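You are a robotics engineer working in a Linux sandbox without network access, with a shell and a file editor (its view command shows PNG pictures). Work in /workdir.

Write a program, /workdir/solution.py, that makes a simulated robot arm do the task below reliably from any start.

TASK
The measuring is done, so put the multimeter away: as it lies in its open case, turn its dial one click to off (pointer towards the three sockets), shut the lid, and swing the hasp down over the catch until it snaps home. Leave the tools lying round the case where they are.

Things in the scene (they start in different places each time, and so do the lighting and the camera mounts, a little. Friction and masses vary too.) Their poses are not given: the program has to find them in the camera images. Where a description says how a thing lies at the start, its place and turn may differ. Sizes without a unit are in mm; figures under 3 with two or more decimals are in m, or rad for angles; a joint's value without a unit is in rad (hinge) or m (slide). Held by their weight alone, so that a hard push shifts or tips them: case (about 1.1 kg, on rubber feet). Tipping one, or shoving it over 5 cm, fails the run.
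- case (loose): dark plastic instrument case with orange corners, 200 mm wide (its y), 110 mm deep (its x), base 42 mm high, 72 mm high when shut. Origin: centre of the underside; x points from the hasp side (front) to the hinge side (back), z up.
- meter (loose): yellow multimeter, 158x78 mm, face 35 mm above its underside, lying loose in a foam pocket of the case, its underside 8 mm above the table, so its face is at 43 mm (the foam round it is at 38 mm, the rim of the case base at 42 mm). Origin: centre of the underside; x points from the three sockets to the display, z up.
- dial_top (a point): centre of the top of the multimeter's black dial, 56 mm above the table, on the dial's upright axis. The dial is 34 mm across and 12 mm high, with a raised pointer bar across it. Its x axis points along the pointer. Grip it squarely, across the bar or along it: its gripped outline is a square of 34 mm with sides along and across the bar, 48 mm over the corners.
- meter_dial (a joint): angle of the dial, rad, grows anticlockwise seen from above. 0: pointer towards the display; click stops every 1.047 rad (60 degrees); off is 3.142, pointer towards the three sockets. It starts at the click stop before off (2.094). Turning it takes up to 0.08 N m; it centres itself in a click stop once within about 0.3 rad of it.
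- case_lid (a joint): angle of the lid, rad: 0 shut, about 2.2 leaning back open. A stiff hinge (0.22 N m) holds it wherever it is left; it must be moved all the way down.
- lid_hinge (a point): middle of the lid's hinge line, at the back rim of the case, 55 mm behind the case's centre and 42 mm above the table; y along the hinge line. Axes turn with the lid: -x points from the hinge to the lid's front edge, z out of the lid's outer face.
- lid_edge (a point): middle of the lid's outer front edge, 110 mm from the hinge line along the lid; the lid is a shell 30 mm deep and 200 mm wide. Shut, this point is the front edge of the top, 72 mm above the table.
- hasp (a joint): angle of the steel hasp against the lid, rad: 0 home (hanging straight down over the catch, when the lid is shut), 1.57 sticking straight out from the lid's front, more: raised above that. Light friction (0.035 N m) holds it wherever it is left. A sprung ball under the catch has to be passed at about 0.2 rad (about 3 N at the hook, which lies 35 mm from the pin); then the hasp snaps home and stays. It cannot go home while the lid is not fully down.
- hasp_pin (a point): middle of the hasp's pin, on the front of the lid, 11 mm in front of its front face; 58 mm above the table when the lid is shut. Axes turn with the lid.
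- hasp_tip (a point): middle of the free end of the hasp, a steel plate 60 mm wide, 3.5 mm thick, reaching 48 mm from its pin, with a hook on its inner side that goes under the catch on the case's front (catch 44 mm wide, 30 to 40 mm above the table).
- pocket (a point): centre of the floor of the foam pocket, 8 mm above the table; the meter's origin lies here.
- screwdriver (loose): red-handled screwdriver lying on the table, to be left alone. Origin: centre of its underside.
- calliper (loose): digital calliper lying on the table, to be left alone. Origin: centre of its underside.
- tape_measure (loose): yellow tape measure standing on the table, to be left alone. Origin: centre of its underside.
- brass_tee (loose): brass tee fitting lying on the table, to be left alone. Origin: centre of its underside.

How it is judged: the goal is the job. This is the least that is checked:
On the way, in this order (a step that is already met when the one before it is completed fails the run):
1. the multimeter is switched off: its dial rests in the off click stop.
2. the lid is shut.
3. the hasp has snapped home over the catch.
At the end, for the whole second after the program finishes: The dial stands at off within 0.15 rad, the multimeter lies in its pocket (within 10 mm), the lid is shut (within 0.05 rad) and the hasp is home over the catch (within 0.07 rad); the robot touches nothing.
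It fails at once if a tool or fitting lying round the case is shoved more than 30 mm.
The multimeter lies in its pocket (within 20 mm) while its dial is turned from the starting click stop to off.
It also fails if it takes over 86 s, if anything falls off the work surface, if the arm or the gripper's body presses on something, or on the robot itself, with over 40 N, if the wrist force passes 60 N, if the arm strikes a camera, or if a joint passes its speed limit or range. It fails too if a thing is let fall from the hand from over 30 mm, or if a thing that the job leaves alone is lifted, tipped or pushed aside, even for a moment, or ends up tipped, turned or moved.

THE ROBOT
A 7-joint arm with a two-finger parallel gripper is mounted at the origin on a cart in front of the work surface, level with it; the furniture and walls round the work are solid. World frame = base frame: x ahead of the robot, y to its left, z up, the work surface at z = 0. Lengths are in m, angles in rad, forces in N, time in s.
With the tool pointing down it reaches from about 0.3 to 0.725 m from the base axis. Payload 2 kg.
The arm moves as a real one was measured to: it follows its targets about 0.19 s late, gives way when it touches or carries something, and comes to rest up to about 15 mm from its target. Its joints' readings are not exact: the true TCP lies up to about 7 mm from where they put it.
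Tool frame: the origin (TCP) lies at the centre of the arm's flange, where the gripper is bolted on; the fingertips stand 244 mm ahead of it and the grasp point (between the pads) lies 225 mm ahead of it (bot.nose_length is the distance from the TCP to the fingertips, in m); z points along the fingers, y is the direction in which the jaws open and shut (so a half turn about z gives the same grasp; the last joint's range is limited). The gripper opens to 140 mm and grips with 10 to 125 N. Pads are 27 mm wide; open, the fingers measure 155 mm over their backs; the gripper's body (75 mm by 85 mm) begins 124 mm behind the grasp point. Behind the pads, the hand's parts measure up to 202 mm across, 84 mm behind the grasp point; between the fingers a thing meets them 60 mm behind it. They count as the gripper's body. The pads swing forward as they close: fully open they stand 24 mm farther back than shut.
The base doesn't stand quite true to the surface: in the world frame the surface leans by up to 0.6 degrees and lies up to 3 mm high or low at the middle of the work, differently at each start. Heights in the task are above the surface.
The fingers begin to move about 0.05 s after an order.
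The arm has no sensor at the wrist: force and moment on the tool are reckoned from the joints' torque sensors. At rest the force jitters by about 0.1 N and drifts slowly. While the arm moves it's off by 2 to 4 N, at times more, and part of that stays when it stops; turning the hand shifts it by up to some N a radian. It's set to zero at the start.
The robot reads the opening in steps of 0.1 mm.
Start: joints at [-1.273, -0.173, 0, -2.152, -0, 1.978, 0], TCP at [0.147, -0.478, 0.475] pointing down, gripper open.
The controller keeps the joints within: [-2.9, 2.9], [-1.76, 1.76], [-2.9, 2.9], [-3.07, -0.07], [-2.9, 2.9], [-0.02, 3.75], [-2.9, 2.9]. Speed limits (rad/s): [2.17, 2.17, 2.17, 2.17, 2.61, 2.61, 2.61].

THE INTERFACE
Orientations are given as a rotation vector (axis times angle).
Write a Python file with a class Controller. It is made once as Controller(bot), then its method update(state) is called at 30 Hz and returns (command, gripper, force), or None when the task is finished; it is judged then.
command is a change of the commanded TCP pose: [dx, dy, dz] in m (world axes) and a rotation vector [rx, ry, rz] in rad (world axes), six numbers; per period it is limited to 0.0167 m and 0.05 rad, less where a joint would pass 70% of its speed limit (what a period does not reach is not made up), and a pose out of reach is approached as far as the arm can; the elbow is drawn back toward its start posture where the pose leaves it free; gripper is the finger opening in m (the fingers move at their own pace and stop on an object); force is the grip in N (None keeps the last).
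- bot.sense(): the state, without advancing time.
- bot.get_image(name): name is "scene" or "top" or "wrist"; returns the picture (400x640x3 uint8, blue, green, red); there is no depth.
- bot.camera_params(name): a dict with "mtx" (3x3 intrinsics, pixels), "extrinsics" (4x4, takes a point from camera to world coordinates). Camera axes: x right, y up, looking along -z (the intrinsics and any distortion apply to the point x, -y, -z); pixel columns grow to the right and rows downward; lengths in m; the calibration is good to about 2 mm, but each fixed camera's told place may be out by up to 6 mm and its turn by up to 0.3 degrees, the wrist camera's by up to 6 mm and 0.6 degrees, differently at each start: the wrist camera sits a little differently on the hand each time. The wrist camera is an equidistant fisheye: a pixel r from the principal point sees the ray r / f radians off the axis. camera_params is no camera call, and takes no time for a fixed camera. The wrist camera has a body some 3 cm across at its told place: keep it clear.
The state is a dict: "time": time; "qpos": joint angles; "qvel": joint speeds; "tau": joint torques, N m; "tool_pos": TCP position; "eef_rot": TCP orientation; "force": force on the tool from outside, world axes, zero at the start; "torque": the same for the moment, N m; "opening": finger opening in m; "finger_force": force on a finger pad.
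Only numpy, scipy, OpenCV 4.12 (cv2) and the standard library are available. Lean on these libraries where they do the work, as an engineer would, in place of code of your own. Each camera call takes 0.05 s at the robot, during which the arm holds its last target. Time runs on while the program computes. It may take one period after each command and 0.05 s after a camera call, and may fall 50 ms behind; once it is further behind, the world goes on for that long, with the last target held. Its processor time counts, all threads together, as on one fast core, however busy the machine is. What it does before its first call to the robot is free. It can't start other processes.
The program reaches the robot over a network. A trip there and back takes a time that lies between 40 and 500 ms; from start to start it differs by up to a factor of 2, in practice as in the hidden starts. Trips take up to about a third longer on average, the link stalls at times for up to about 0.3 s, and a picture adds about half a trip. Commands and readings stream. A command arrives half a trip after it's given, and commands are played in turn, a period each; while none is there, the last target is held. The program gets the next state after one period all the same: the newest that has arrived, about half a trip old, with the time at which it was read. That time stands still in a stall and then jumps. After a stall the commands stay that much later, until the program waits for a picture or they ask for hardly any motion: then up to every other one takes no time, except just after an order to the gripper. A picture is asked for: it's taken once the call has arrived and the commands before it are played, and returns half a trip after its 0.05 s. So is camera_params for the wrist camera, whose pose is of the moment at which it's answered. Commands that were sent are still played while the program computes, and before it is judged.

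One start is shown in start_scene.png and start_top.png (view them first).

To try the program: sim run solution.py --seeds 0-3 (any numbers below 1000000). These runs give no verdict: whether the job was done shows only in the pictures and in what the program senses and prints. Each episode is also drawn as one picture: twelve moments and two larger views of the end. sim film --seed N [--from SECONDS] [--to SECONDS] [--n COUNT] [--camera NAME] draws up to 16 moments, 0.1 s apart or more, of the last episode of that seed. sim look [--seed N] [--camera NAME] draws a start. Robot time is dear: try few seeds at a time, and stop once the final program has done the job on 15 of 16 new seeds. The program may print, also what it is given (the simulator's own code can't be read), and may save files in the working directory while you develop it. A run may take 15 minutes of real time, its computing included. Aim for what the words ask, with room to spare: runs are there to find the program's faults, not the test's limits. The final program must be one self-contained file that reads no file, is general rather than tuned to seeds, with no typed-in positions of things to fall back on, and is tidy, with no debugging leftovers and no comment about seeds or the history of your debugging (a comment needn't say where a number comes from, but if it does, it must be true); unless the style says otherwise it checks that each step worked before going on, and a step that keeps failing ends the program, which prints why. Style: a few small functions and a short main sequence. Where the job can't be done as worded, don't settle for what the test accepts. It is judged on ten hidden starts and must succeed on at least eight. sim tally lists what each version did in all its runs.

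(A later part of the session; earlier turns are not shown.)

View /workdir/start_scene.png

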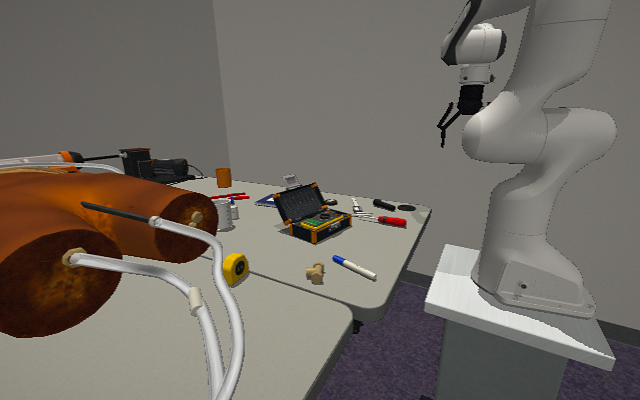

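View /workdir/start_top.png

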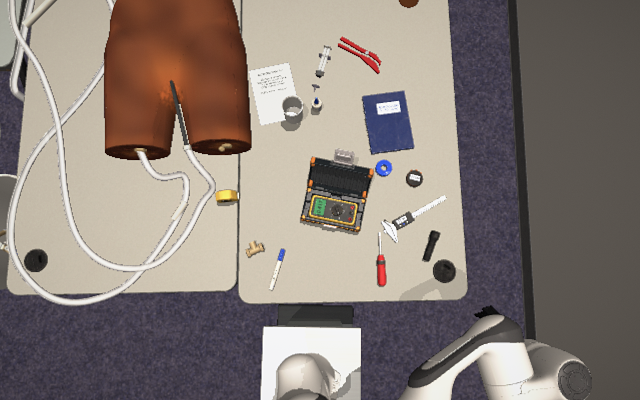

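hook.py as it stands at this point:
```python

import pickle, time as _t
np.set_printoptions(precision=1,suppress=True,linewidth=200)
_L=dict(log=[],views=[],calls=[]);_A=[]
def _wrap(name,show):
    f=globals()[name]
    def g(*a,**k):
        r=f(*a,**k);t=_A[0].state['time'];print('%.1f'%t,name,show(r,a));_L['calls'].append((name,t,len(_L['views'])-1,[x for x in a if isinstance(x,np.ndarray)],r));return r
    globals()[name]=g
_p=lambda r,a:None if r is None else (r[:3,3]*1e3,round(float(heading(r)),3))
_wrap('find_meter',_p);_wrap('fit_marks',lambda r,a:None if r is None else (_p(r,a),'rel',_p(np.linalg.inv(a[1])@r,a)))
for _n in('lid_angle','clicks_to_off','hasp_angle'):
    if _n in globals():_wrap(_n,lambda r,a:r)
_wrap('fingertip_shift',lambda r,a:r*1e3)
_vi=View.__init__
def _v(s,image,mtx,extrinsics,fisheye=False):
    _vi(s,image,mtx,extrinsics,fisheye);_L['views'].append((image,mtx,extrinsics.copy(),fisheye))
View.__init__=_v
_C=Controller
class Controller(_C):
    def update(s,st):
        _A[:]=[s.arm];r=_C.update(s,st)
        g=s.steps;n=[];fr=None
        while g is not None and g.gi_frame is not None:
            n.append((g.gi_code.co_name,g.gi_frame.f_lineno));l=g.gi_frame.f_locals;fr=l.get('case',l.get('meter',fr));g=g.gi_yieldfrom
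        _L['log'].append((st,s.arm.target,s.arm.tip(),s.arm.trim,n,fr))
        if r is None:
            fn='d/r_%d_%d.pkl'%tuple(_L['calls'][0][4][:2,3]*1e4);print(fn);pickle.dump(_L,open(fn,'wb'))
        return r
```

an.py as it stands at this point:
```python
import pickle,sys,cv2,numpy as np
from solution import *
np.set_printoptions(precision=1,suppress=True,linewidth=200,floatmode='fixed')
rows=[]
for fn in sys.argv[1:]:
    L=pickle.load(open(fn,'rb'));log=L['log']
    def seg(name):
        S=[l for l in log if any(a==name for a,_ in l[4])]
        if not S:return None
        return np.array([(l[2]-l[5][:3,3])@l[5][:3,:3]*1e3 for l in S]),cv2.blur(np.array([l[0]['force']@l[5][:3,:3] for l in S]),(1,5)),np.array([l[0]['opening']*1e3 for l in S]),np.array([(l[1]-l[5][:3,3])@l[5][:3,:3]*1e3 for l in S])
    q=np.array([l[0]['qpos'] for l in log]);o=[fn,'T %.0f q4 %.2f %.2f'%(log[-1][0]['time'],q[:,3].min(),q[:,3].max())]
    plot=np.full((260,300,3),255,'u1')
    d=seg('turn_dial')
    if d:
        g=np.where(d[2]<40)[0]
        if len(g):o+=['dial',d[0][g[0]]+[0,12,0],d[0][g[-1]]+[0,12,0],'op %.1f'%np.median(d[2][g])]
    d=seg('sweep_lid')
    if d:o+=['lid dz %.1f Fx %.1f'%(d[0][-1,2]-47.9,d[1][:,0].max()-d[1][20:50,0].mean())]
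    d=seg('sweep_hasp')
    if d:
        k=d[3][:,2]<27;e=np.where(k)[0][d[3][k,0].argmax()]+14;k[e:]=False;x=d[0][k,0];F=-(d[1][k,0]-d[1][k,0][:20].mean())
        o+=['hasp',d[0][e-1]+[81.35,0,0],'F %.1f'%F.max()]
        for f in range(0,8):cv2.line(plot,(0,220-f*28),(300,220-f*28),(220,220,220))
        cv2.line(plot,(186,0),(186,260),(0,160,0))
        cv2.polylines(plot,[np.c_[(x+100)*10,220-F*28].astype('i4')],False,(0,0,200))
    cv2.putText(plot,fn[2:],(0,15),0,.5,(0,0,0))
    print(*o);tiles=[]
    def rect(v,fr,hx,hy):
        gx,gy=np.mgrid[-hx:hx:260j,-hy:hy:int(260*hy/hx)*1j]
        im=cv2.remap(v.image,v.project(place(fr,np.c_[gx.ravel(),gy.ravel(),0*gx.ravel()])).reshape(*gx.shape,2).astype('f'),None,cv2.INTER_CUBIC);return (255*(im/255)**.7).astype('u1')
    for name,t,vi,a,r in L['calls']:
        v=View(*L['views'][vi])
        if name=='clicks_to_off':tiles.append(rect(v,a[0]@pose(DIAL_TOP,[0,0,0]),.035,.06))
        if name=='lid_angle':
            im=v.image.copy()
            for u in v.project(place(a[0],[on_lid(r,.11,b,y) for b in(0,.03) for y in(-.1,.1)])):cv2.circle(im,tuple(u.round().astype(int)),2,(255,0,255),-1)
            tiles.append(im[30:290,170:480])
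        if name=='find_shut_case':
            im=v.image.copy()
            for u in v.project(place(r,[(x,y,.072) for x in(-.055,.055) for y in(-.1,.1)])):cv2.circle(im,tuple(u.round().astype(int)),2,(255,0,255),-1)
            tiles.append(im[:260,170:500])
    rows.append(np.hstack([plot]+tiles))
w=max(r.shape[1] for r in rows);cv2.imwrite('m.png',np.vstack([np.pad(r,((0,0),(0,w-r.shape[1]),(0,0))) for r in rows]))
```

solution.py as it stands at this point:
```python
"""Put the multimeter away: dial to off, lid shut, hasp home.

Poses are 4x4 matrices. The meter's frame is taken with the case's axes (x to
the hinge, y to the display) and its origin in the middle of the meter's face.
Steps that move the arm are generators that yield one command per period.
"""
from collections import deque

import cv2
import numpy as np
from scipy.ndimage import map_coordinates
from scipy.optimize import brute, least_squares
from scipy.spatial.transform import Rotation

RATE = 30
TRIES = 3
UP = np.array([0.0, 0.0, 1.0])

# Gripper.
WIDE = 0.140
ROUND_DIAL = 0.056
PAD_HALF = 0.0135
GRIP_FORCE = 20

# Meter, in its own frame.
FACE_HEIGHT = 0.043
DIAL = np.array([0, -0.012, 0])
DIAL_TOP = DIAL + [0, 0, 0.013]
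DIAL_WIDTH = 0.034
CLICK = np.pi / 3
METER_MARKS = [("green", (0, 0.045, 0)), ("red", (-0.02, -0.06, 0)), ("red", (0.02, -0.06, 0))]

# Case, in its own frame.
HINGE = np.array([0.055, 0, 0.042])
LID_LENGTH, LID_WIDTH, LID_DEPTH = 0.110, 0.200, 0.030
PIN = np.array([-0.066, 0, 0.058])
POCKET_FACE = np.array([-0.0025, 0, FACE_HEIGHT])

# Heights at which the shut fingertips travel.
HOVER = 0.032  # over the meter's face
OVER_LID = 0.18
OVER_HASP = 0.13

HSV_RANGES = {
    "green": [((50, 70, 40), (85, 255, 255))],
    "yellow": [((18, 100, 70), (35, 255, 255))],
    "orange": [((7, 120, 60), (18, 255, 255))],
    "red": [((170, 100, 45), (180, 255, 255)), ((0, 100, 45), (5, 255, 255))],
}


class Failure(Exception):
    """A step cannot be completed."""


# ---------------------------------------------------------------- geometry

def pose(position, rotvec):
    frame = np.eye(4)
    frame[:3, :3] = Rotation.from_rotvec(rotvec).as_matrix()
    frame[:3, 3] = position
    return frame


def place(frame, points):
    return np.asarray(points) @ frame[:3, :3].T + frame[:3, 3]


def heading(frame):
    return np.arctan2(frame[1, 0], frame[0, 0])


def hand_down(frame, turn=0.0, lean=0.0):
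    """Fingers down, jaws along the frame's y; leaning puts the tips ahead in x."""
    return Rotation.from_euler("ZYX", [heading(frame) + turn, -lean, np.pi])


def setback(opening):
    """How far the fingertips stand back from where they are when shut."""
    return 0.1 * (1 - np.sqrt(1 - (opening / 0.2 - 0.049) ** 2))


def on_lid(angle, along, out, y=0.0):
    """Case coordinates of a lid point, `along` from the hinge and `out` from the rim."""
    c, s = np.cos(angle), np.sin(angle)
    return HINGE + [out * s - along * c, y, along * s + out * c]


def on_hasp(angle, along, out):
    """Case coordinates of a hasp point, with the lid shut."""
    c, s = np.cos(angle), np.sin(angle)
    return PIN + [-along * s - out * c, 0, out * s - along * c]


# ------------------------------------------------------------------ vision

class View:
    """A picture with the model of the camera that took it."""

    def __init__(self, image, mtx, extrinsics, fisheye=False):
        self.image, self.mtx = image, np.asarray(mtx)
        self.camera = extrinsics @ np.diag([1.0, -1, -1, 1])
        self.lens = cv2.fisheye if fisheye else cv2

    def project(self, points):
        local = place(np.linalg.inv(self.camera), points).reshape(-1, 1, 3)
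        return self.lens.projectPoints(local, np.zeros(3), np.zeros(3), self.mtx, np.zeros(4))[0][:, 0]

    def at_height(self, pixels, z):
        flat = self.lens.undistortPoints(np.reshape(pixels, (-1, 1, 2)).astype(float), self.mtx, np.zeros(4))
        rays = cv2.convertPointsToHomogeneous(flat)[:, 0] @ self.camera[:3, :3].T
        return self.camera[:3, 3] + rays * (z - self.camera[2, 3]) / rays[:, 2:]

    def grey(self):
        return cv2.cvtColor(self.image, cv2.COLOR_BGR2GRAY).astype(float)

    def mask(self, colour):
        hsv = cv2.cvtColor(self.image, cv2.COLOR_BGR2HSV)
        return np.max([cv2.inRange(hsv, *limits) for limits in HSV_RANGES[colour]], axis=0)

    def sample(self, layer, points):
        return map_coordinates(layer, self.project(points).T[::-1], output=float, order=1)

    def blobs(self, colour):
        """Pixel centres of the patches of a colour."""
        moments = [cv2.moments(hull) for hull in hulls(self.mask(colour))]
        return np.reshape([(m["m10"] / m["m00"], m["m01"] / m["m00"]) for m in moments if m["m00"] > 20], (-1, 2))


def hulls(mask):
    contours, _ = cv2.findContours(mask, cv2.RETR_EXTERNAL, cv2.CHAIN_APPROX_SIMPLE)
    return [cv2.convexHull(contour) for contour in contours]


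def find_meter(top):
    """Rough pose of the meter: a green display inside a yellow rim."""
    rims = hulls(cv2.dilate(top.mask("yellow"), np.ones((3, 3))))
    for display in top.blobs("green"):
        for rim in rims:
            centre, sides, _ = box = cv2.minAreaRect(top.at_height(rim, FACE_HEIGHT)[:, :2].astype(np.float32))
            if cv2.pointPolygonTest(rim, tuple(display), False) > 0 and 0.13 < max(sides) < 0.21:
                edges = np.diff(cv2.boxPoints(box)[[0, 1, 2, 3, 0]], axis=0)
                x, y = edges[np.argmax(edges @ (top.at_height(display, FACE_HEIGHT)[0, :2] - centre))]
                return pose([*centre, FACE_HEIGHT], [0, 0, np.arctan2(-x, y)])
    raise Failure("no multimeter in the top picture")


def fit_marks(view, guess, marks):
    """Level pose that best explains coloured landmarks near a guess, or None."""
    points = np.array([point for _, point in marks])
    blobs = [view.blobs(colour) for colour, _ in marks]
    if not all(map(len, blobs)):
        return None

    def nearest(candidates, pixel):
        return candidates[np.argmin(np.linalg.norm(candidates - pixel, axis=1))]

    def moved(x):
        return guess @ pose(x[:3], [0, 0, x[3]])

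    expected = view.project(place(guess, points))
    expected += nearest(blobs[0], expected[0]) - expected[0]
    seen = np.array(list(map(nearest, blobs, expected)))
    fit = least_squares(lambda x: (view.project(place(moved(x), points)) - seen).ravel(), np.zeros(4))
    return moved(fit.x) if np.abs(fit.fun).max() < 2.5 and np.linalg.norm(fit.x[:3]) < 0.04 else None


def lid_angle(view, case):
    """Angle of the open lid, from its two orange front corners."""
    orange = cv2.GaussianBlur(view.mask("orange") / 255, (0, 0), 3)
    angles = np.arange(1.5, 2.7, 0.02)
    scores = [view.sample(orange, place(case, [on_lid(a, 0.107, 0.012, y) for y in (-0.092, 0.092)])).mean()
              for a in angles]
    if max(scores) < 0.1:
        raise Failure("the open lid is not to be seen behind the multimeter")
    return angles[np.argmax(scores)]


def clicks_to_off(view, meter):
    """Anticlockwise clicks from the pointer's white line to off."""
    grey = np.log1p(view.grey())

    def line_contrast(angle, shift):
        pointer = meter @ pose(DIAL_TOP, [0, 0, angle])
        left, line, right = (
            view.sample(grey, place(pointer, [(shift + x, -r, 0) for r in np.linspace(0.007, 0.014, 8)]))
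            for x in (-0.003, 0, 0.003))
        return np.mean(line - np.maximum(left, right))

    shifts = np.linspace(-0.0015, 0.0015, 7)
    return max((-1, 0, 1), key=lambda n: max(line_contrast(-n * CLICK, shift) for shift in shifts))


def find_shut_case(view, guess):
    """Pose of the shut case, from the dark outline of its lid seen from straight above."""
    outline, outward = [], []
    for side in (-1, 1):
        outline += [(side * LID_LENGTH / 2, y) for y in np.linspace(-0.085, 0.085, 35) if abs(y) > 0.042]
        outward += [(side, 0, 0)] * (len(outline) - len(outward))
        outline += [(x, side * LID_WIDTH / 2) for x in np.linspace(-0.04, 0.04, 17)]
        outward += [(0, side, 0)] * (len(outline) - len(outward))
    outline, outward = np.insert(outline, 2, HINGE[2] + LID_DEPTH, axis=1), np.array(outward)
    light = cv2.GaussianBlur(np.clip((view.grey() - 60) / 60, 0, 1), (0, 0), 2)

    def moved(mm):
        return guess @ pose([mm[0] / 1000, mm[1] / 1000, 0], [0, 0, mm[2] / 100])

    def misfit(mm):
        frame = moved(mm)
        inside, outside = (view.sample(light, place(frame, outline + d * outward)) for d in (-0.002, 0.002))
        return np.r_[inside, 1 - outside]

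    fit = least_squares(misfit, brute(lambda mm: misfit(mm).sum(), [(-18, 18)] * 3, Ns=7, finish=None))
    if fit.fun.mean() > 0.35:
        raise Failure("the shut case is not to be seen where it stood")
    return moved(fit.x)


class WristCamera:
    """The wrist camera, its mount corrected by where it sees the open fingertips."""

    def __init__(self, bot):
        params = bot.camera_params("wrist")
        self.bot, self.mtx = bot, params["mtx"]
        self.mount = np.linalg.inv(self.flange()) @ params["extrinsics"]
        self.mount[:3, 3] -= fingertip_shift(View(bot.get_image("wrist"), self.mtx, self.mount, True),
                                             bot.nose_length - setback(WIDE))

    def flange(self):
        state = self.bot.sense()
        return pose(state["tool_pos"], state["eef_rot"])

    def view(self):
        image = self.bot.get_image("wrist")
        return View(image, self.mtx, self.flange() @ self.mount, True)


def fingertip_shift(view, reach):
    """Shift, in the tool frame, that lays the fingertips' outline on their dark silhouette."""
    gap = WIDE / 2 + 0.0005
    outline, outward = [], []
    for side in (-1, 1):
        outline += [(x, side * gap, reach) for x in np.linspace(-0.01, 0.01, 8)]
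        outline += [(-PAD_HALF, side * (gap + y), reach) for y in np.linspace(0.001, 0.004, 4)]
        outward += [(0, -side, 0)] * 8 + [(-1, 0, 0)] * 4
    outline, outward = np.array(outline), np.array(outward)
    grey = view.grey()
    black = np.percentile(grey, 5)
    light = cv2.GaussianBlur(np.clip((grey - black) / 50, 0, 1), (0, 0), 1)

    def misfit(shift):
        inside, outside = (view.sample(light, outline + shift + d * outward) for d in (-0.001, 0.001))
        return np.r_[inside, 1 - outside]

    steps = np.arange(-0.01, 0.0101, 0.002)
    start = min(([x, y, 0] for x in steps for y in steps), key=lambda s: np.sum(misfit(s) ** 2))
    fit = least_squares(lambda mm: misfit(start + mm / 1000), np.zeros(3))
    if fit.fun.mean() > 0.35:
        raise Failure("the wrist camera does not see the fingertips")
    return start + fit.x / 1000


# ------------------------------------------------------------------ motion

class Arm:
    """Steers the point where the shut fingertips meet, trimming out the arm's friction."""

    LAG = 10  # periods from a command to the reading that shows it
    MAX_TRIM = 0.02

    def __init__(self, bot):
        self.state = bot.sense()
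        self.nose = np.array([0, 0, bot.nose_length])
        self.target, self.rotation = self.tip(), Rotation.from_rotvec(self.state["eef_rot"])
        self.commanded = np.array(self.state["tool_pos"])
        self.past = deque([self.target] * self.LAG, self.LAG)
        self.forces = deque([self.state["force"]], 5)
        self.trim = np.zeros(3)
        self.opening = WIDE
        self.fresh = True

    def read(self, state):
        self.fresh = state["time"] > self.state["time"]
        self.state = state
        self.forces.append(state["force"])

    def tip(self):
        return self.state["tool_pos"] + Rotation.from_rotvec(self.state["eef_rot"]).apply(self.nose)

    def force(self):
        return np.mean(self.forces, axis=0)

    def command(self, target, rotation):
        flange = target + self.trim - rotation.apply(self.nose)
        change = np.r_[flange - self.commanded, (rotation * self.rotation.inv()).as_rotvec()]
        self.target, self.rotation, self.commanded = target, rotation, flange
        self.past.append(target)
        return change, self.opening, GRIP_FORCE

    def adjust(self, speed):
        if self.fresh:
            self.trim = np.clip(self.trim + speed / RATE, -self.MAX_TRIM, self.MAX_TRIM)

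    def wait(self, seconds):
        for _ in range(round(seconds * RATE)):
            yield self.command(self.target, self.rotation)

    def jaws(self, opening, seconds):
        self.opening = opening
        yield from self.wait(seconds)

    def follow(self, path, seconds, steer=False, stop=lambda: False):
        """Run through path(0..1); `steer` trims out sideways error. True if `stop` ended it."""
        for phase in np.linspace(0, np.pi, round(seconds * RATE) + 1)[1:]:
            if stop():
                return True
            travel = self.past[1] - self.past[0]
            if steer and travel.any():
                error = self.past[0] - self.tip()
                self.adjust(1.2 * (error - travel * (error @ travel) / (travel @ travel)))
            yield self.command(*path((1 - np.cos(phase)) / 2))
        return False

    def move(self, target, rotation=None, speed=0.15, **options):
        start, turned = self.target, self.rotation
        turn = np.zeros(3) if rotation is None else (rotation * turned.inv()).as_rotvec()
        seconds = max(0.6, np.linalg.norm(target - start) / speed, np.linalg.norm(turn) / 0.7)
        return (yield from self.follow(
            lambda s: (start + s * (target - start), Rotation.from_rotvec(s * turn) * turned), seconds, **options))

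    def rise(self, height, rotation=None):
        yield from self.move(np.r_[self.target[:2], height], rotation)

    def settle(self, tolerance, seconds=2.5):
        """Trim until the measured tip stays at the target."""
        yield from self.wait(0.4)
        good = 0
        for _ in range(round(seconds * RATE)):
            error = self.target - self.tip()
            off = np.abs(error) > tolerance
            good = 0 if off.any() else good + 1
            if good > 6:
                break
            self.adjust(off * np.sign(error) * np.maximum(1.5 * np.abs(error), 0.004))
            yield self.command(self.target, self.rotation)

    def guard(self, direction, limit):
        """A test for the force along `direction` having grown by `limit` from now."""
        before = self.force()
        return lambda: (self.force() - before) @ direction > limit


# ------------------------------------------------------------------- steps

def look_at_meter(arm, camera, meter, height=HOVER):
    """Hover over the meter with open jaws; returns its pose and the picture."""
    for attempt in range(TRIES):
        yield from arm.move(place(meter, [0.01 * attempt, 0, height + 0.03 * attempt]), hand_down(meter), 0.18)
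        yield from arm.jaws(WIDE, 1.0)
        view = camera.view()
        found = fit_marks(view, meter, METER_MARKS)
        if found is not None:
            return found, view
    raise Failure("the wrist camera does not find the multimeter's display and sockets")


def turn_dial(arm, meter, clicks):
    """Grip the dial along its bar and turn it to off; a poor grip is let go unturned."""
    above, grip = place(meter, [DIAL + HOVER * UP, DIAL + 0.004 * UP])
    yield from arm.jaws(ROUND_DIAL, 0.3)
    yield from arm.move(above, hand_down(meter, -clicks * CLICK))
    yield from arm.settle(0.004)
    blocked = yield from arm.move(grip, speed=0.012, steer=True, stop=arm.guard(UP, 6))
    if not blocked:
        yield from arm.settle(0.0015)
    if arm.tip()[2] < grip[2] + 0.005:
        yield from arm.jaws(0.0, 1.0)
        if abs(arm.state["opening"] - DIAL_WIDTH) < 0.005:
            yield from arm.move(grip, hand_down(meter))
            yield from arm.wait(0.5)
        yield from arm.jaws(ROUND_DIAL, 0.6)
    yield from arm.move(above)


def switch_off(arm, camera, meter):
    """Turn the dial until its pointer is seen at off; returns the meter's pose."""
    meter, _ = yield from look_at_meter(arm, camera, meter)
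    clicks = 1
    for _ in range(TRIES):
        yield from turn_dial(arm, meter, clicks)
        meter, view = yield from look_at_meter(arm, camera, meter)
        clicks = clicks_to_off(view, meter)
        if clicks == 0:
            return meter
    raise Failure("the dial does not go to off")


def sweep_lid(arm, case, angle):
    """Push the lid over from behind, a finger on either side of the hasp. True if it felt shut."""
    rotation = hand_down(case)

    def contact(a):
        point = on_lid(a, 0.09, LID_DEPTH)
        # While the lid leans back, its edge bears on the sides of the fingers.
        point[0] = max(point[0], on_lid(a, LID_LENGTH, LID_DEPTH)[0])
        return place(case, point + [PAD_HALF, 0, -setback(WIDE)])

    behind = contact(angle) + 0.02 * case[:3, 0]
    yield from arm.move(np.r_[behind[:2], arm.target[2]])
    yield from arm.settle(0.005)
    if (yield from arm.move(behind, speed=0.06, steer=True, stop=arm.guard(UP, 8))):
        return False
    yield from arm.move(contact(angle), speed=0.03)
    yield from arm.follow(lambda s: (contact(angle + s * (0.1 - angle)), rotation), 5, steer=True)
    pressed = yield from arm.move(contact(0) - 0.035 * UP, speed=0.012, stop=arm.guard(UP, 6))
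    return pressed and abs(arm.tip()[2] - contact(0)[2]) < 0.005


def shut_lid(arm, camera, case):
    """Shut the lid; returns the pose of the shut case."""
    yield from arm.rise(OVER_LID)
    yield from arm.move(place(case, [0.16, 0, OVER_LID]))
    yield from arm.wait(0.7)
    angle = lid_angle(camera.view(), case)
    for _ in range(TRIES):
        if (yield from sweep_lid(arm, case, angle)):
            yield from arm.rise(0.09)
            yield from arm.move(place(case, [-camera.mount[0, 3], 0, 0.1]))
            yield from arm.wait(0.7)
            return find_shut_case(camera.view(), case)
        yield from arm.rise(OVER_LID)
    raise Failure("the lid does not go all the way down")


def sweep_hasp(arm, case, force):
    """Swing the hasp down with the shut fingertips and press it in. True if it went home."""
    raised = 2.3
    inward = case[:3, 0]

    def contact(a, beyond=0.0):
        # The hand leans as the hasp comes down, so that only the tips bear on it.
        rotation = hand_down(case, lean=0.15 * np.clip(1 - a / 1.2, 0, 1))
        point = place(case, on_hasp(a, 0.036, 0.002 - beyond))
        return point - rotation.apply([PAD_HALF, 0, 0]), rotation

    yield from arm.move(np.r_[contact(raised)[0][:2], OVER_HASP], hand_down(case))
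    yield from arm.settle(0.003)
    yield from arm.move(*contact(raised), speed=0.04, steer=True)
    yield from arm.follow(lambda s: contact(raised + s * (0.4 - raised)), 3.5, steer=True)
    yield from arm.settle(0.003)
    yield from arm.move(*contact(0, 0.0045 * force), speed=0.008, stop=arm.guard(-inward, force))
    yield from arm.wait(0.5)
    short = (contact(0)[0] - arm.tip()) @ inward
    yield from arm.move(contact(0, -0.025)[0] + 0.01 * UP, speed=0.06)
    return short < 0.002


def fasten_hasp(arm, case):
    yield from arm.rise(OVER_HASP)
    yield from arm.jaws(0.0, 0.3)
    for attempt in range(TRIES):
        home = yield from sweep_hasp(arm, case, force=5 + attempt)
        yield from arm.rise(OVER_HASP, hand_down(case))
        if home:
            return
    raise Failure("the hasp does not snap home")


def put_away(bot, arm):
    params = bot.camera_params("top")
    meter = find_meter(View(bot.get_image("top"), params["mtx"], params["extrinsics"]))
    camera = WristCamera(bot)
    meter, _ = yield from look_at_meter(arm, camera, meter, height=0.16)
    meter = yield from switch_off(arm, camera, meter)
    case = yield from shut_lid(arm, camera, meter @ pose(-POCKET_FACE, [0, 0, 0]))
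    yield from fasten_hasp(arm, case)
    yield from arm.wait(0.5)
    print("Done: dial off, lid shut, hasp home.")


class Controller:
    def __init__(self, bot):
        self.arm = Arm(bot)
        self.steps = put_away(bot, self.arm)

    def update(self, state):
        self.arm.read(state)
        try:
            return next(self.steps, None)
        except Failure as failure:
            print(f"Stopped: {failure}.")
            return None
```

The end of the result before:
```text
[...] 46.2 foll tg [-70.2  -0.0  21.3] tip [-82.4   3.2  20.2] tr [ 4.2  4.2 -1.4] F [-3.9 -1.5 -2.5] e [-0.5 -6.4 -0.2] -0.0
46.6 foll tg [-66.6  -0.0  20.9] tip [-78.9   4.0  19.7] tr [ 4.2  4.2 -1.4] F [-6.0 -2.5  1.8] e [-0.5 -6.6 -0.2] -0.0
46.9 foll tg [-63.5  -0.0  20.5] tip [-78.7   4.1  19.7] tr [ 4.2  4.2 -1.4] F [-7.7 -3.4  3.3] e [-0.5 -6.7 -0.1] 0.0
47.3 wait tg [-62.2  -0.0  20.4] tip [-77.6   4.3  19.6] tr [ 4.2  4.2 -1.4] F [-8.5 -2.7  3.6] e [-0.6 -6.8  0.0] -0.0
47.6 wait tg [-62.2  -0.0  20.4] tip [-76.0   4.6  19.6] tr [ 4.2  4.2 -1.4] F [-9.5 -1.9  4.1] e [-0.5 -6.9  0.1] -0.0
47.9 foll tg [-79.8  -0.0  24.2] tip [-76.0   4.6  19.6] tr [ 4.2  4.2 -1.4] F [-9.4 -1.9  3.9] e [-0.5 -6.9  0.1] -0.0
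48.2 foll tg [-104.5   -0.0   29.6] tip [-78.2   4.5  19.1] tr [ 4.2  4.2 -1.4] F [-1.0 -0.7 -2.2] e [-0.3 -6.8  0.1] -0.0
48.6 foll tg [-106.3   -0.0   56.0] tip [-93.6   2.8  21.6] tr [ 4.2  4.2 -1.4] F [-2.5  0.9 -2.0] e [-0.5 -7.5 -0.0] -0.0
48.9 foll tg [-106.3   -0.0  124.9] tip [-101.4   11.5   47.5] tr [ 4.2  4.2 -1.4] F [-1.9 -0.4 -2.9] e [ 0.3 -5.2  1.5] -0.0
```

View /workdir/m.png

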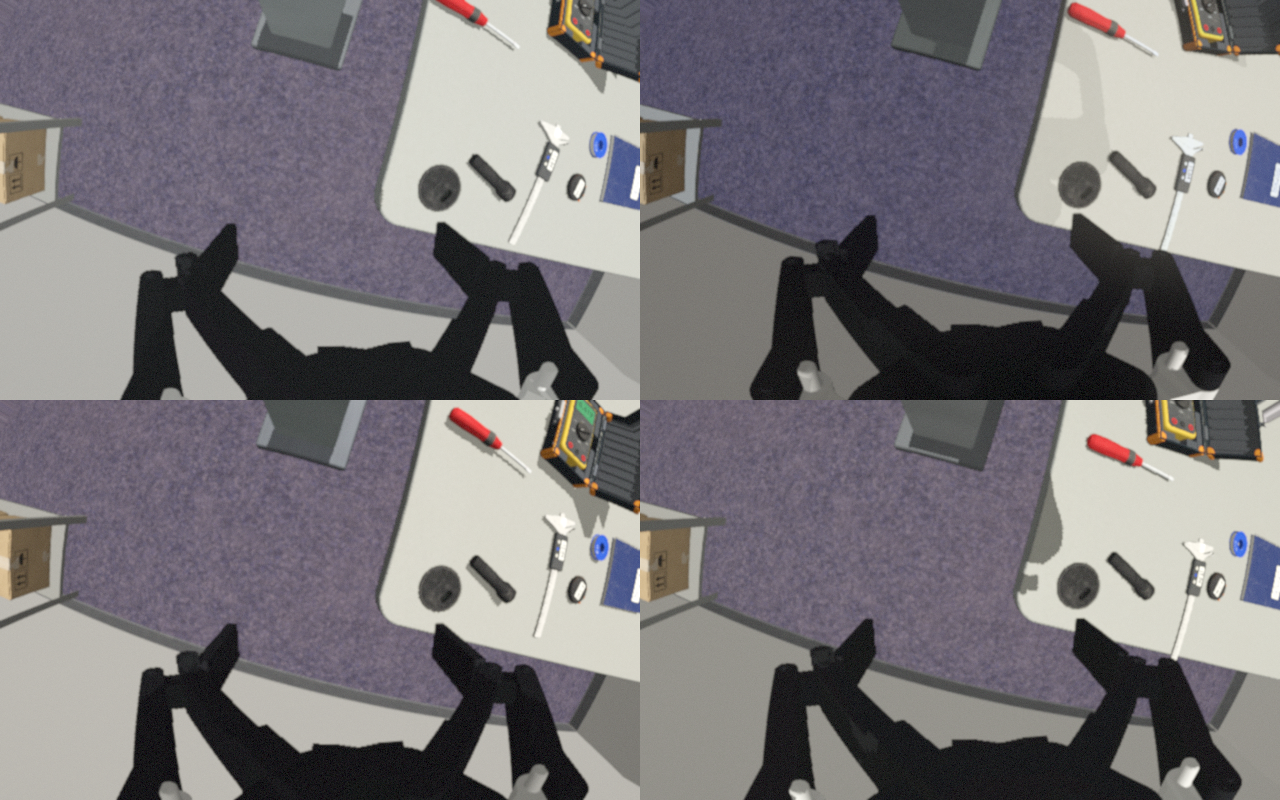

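```bash
cd /workdir; python3 - <<'E'
s=open('solution.py').read()
def between(a,b,new):
    global s
    i=s.index(a);j=s.index(b,i);s=s[:i]+new+s[j:]
def rep(a,b):
    global s
    assert a in s,a
    s=s.replace(a,b)
rep('''    def mask(self''','''    def lightness(self, blur):
        """Brightness scaled from 0 to 1 within its neighbourhood, which evens out glare and shade."""
        grey, window = cv2.GaussianBlur(self.grey(), (0, 0), blur), np.ones((11, 11))
        low, high = cv2.erode(grey, window), cv2.dilate(grey, window)
        return (grey - low) / np.maximum(high - low, 25)

    def mask(self''')
rep('''    grey = view.grey()
    black = np.percentile(grey, 5)
    light = cv2.GaussianBlur(np.clip((grey - black) / 50, 0, 1), (0, 0), 1)
''','    light = view.lightness(blur=1)\n')
rep('cv2.GaussianBlur(np.clip((view.grey() - 60) / 60, 0, 1), (0, 0), 2)','view.lightness(blur=1.5)')
between('    def misfit(shift):','# ------------------------------------------------------------------ motion','''    def misfit(mm):
        inside, outside = (view.sample(light, outline + mm / 1000 + d * outward) for d in (-0.001, 0.001))
        return np.r_[inside, 1 - outside]

    start = brute(lambda mm: misfit(np.r_[mm, 0]).sum(), [(-12, 12)] * 2, Ns=17, finish=None)
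    fit = least_squares(misfit, np.r_[start, 0])
    if fit.fun.mean() > 0.35:
        raise Failure("the wrist camera does not see the fingertips")
    return fit.x / 1000


''')
between('    expected = view.project(place(guess, points))','def lid_angle','''    for turn in (0, -0.25, 0.25):
        expected = view.project(place(moved([0, 0, 0, turn]), points))
        expected += nearest(blobs[0], expected[0]) - expected[0]
        seen = np.array(list(map(nearest, blobs, expected)))
        fit = least_squares(lambda x: (view.project(place(moved(x), points)) - seen).ravel(), np.zeros(4))
        if np.abs(fit.fun).max() < 2.5 and np.linalg.norm(fit.x[:3]) < 0.05:
            return moved(fit.x)
    return None


''')
rep('((18, 100, 70), (35','((19, 100, 70), (35')
rep('on_lid(a, 0.107, 0.012, y)','on_lid(a, LID_LENGTH, LID_DEPTH / 2, y)')
rep('''    scores = [view.sample(orange, place(case, [on_lid(a, LID_LENGTH, LID_DEPTH / 2, y) for y in (-0.092, 0.092)])).mean()
              for a in angles]
''','''    corners = [on_lid(a, LID_LENGTH, LID_DEPTH / 2, y) for a in angles for y in (-0.1, -0.088, 0.088, 0.1)]
    scores = view.sample(orange, place(case, corners)).reshape(len(angles), -1).mean(axis=1)
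''')
rep('max(scores) < 0.1','scores.max() < 0.05')
rep('''either side of the hasp. True if it felt shut."""''','''either side of the hasp."""''')
rep('''    yield from arm.move(np.r_[behind[:2], arm.target[2]])
''','''    yield from arm.jaws(WIDE, 0)
    yield from arm.move(np.r_[behind[:2], OVER_LID])
''')
rep('''        return False
    yield from arm.move(contact(angle)''','''        yield from arm.rise(OVER_LID)
        raise Failure("something is in the way behind the lid")
    yield from arm.move(contact(angle)''')
between('    pressed = yield','def shut_lid','''

def press_lid(arm, case):
    """Press on the lid with the shut fingertips. True if it stops them at the shut height."""
    shut = place(case, on_lid(0, 0.085, LID_DEPTH))
    yield from arm.move(shut + 0.02 * UP)
    yield from arm.jaws(0.0, 0.7)
    pressed = yield from arm.move(shut - 0.04 * UP, speed=0.014, stop=arm.guard(UP, 6))
    return pressed and abs(arm.tip()[2] - shut[2]) < 0.004


''')
rep('''        if (yield from sweep_lid(arm, case, angle)):
            yield from arm.rise(0.09)
            yield from arm.move(place(case, [-camera.mount[0, 3], 0, 0.1]))
''','''        yield from sweep_lid(arm, case, angle)
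        if (yield from press_lid(arm, case)):
            yield from arm.rise(OVER_HASP)
            yield from arm.move(place(case, [-camera.mount[0, 3], 0, OVER_HASP]))
''')
rep('OVER_HASP = 0.13','OVER_HASP = 0.12')
rep('''    yield from arm.rise(OVER_HASP)
    yield from arm.jaws(0.0, 0.3)
    for attempt''','''    """Bring the hasp home, pressing a little harder at each try."""
    for attempt''')
rep('''    inward = case[:3, 0]
''','''    inward = case[:3, 0]
    # The hand leans as the hasp comes down, so that only the tips bear on it;
    # less so near the base, where the elbow is folded almost to its limit.
    lean = np.interp(np.hypot(*place(case, PIN)[:2]), [0.355, 0.39], [0.07, 0.15])
''')
rep('''        # The hand leans as the hasp comes down, so that only the tips bear on it.
''','')
rep('lean=0.15 * np','lean=lean * np')
between('    yield from arm.move(*contact(0, 0.0045','def fasten_hasp','''    pressed = arm.guard(-inward, force)
    yield from arm.move(*contact(0, 0.005 * force), speed=0.007, stop=lambda: pressed() or to_go() < -0.001)
    yield from arm.wait(0.5)
    home = to_go() < 0.0015
    yield from arm.move(contact(0, -0.02)[0] + 0.015 * UP, hand_down(case), speed=0.03)
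    return home


''')
rep('''    yield from arm.move(np.r_[contact(raised)''','''    def to_go():
        return (contact(0)[0] - arm.tip()) @ inward

    yield from arm.move(np.r_[contact(raised)''')
open('solution.py','w').write(s)
h=open('hook.py').read().replace("_wrap('fingertip_shift'","_wrap('find_shut_case',lambda r,a:_p(np.linalg.inv(a[1])@r,a))\n_wrap('fingertip_shift'");open('hook.py','w').write(h)
a=open('an.py').read().replace("(d[0][-1,2]-47.9,","(seg('press_lid')[0][-1,2]-72 if seg('press_lid') else np.nan,");open('an.py','w').write(a)
E
cat > rob.py <<'E'
import pickle,glob,time,solution
from solution import *
np.set_printoptions(precision=1,suppress=True,linewidth=200,floatmode='fixed')
last=[0];ls=least_squares
def spy(*a,**k):
    last[0]=ls(*a,**k);return last[0]
solution.least_squares=spy
for fn in sorted(glob.glob('d/r_*.pkl')):
    L=pickle.load(open(fn,'rb'));V=L['views'];print(fn)
    C=list(L['calls'])
    if len(V)==7 and C[-1][0]=='lid_angle':C.append(('find_shut_case',0,6,C[-1][3],None))
    for g,b in((1,0),(.7,0),(.9,30)):
        o=[]
        for name,t,vi,a,r in C:
            v=View(np.clip(V[vi][0]*float(g)+b,0,255).astype('u1'),*V[vi][1:]);t0=time.time()
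            try:
                if name=='find_meter':o+=['%.2f'%heading(find_meter(v))]
                if name=='fingertip_shift':o+=[fingertip_shift(v,.2439-setback(.14))*1e3,'%.2f'%last[0].fun.mean()]
                if name=='fit_marks' and r is not None and r[2,3]>.02:f=fit_marks(v,a[0],METER_MARKS);o+=[None if f is None else '%.1f/%.1f'%(np.linalg.norm((f-r)[:3,3])*1e3,abs(last[0].fun).max())]
                if name=='clicks_to_off':o+=[clicks_to_off(v,a[0]),clicks_to_off(View(*V[3]),C[3][4])]
                if name=='lid_angle':o+=['%.2f'%lid_angle(v,a[0])]
                if name=='find_shut_case':f=find_shut_case(v,a[0]);o+=[last[0].x,'%.2f %.2fs'%(last[0].fun.mean(),time.time()-t0)]
            except Failure as e:o+=['FAIL '+name]
        print('  ',*o)
E
python3 rob.py
```

```text
d/r_4163_-532.pkl
   0.24 [ 0.3  0.0 -2.3] 0.22 0.0/0.2 0.0/0.3 0.0/0.4 0 1 2.08 [ 0.6 -1.4 -0.9] 0.14 0.04s
   0.24 [ 0.3  0.0 -2.3] 0.22 0.0/0.2 0.0/0.3 0.1/0.4 0 1 2.08 [ 0.6 -1.4 -0.9] 0.14 0.04s
   0.23 [ 0.3  0.0 -2.3] 0.22 0.7/0.1 0.2/0.3 0.2/0.5 0 1 2.12 [ 0.6 -1.4 -1.0] 0.14 0.05s
d/r_4712_-198.pkl
   0.39 [-0.5 -0.1  5.2] 0.24 0.0/0.2 0.0/0.2 0.0/0.2 0 1 2.16
   0.40 [-0.5 -0.1  5.2] 0.24 0.4/0.2 0.0/0.2 0.2/0.3 0 1 2.16
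   0.40 [-0.5 -0.1  5.2] 0.24 0.2/0.1 0.1/0.2 0.2/0.3 0 1 2.16
d/r_5229_-454.pkl
   -0.14 [ 5.2 -1.4  1.4] 0.24 0.0/0.2 0.0/0.3 0.0/0.2 0 1 2.22 [ 0.4 -3.1 -1.6] 0.12 0.04s
   -0.14 [ 5.2 -1.4  1.4] 0.24 0.1/0.2 0.0/0.3 0.0/0.2 0 1 2.22 [ 0.4 -3.1 -1.6] 0.12 0.04s
   -0.14 [ 5.2 -1.4  1.4] 0.24 0.5/0.1 0.2/0.3 0.7/0.3 0 1 2.22 [ 0.4 -3.1 -1.6] 0.12 0.04s
d/r_5291_-18.pkl
   0.11 [ 3.0  4.2 -0.4] 0.23 0.0/0.0 0.0/0.2 0.0/0.3 0 1 2.08 [ 0.8 -3.4 -3.0] 0.18 0.04s
   0.19 [ 3.0  4.2 -0.3] 0.23 0.1/0.0 0.0/0.2 0.0/0.3 0 1 2.08 [ 0.8 -3.4 -3.0] 0.18 0.05s
   0.10 [ 3.0  4.2 -0.4] 0.23 8.1/1.7 3.2/0.7 0.2/0.2 0 1 2.08 [ 0.8 -3.4 -3.0] 0.18 0.04s
d/r_5340_85.pkl
   -0.06 [ 4.0 -1.4 -1.0] 0.23 0.0/0.2 0.0/0.2 1 1 0.0/0.3 0 1 2.30
   -0.06 [ 4.0 -1.4 -1.0] 0.23 0.0/0.2 0.0/0.2 1 1 0.0/0.3 0 1 2.30
   -0.06 [ 4.0 -1.4 -1.0] 0.23 1.7/0.2 0.2/0.3 1 1 0.6/0.3 0 1 2.30
```

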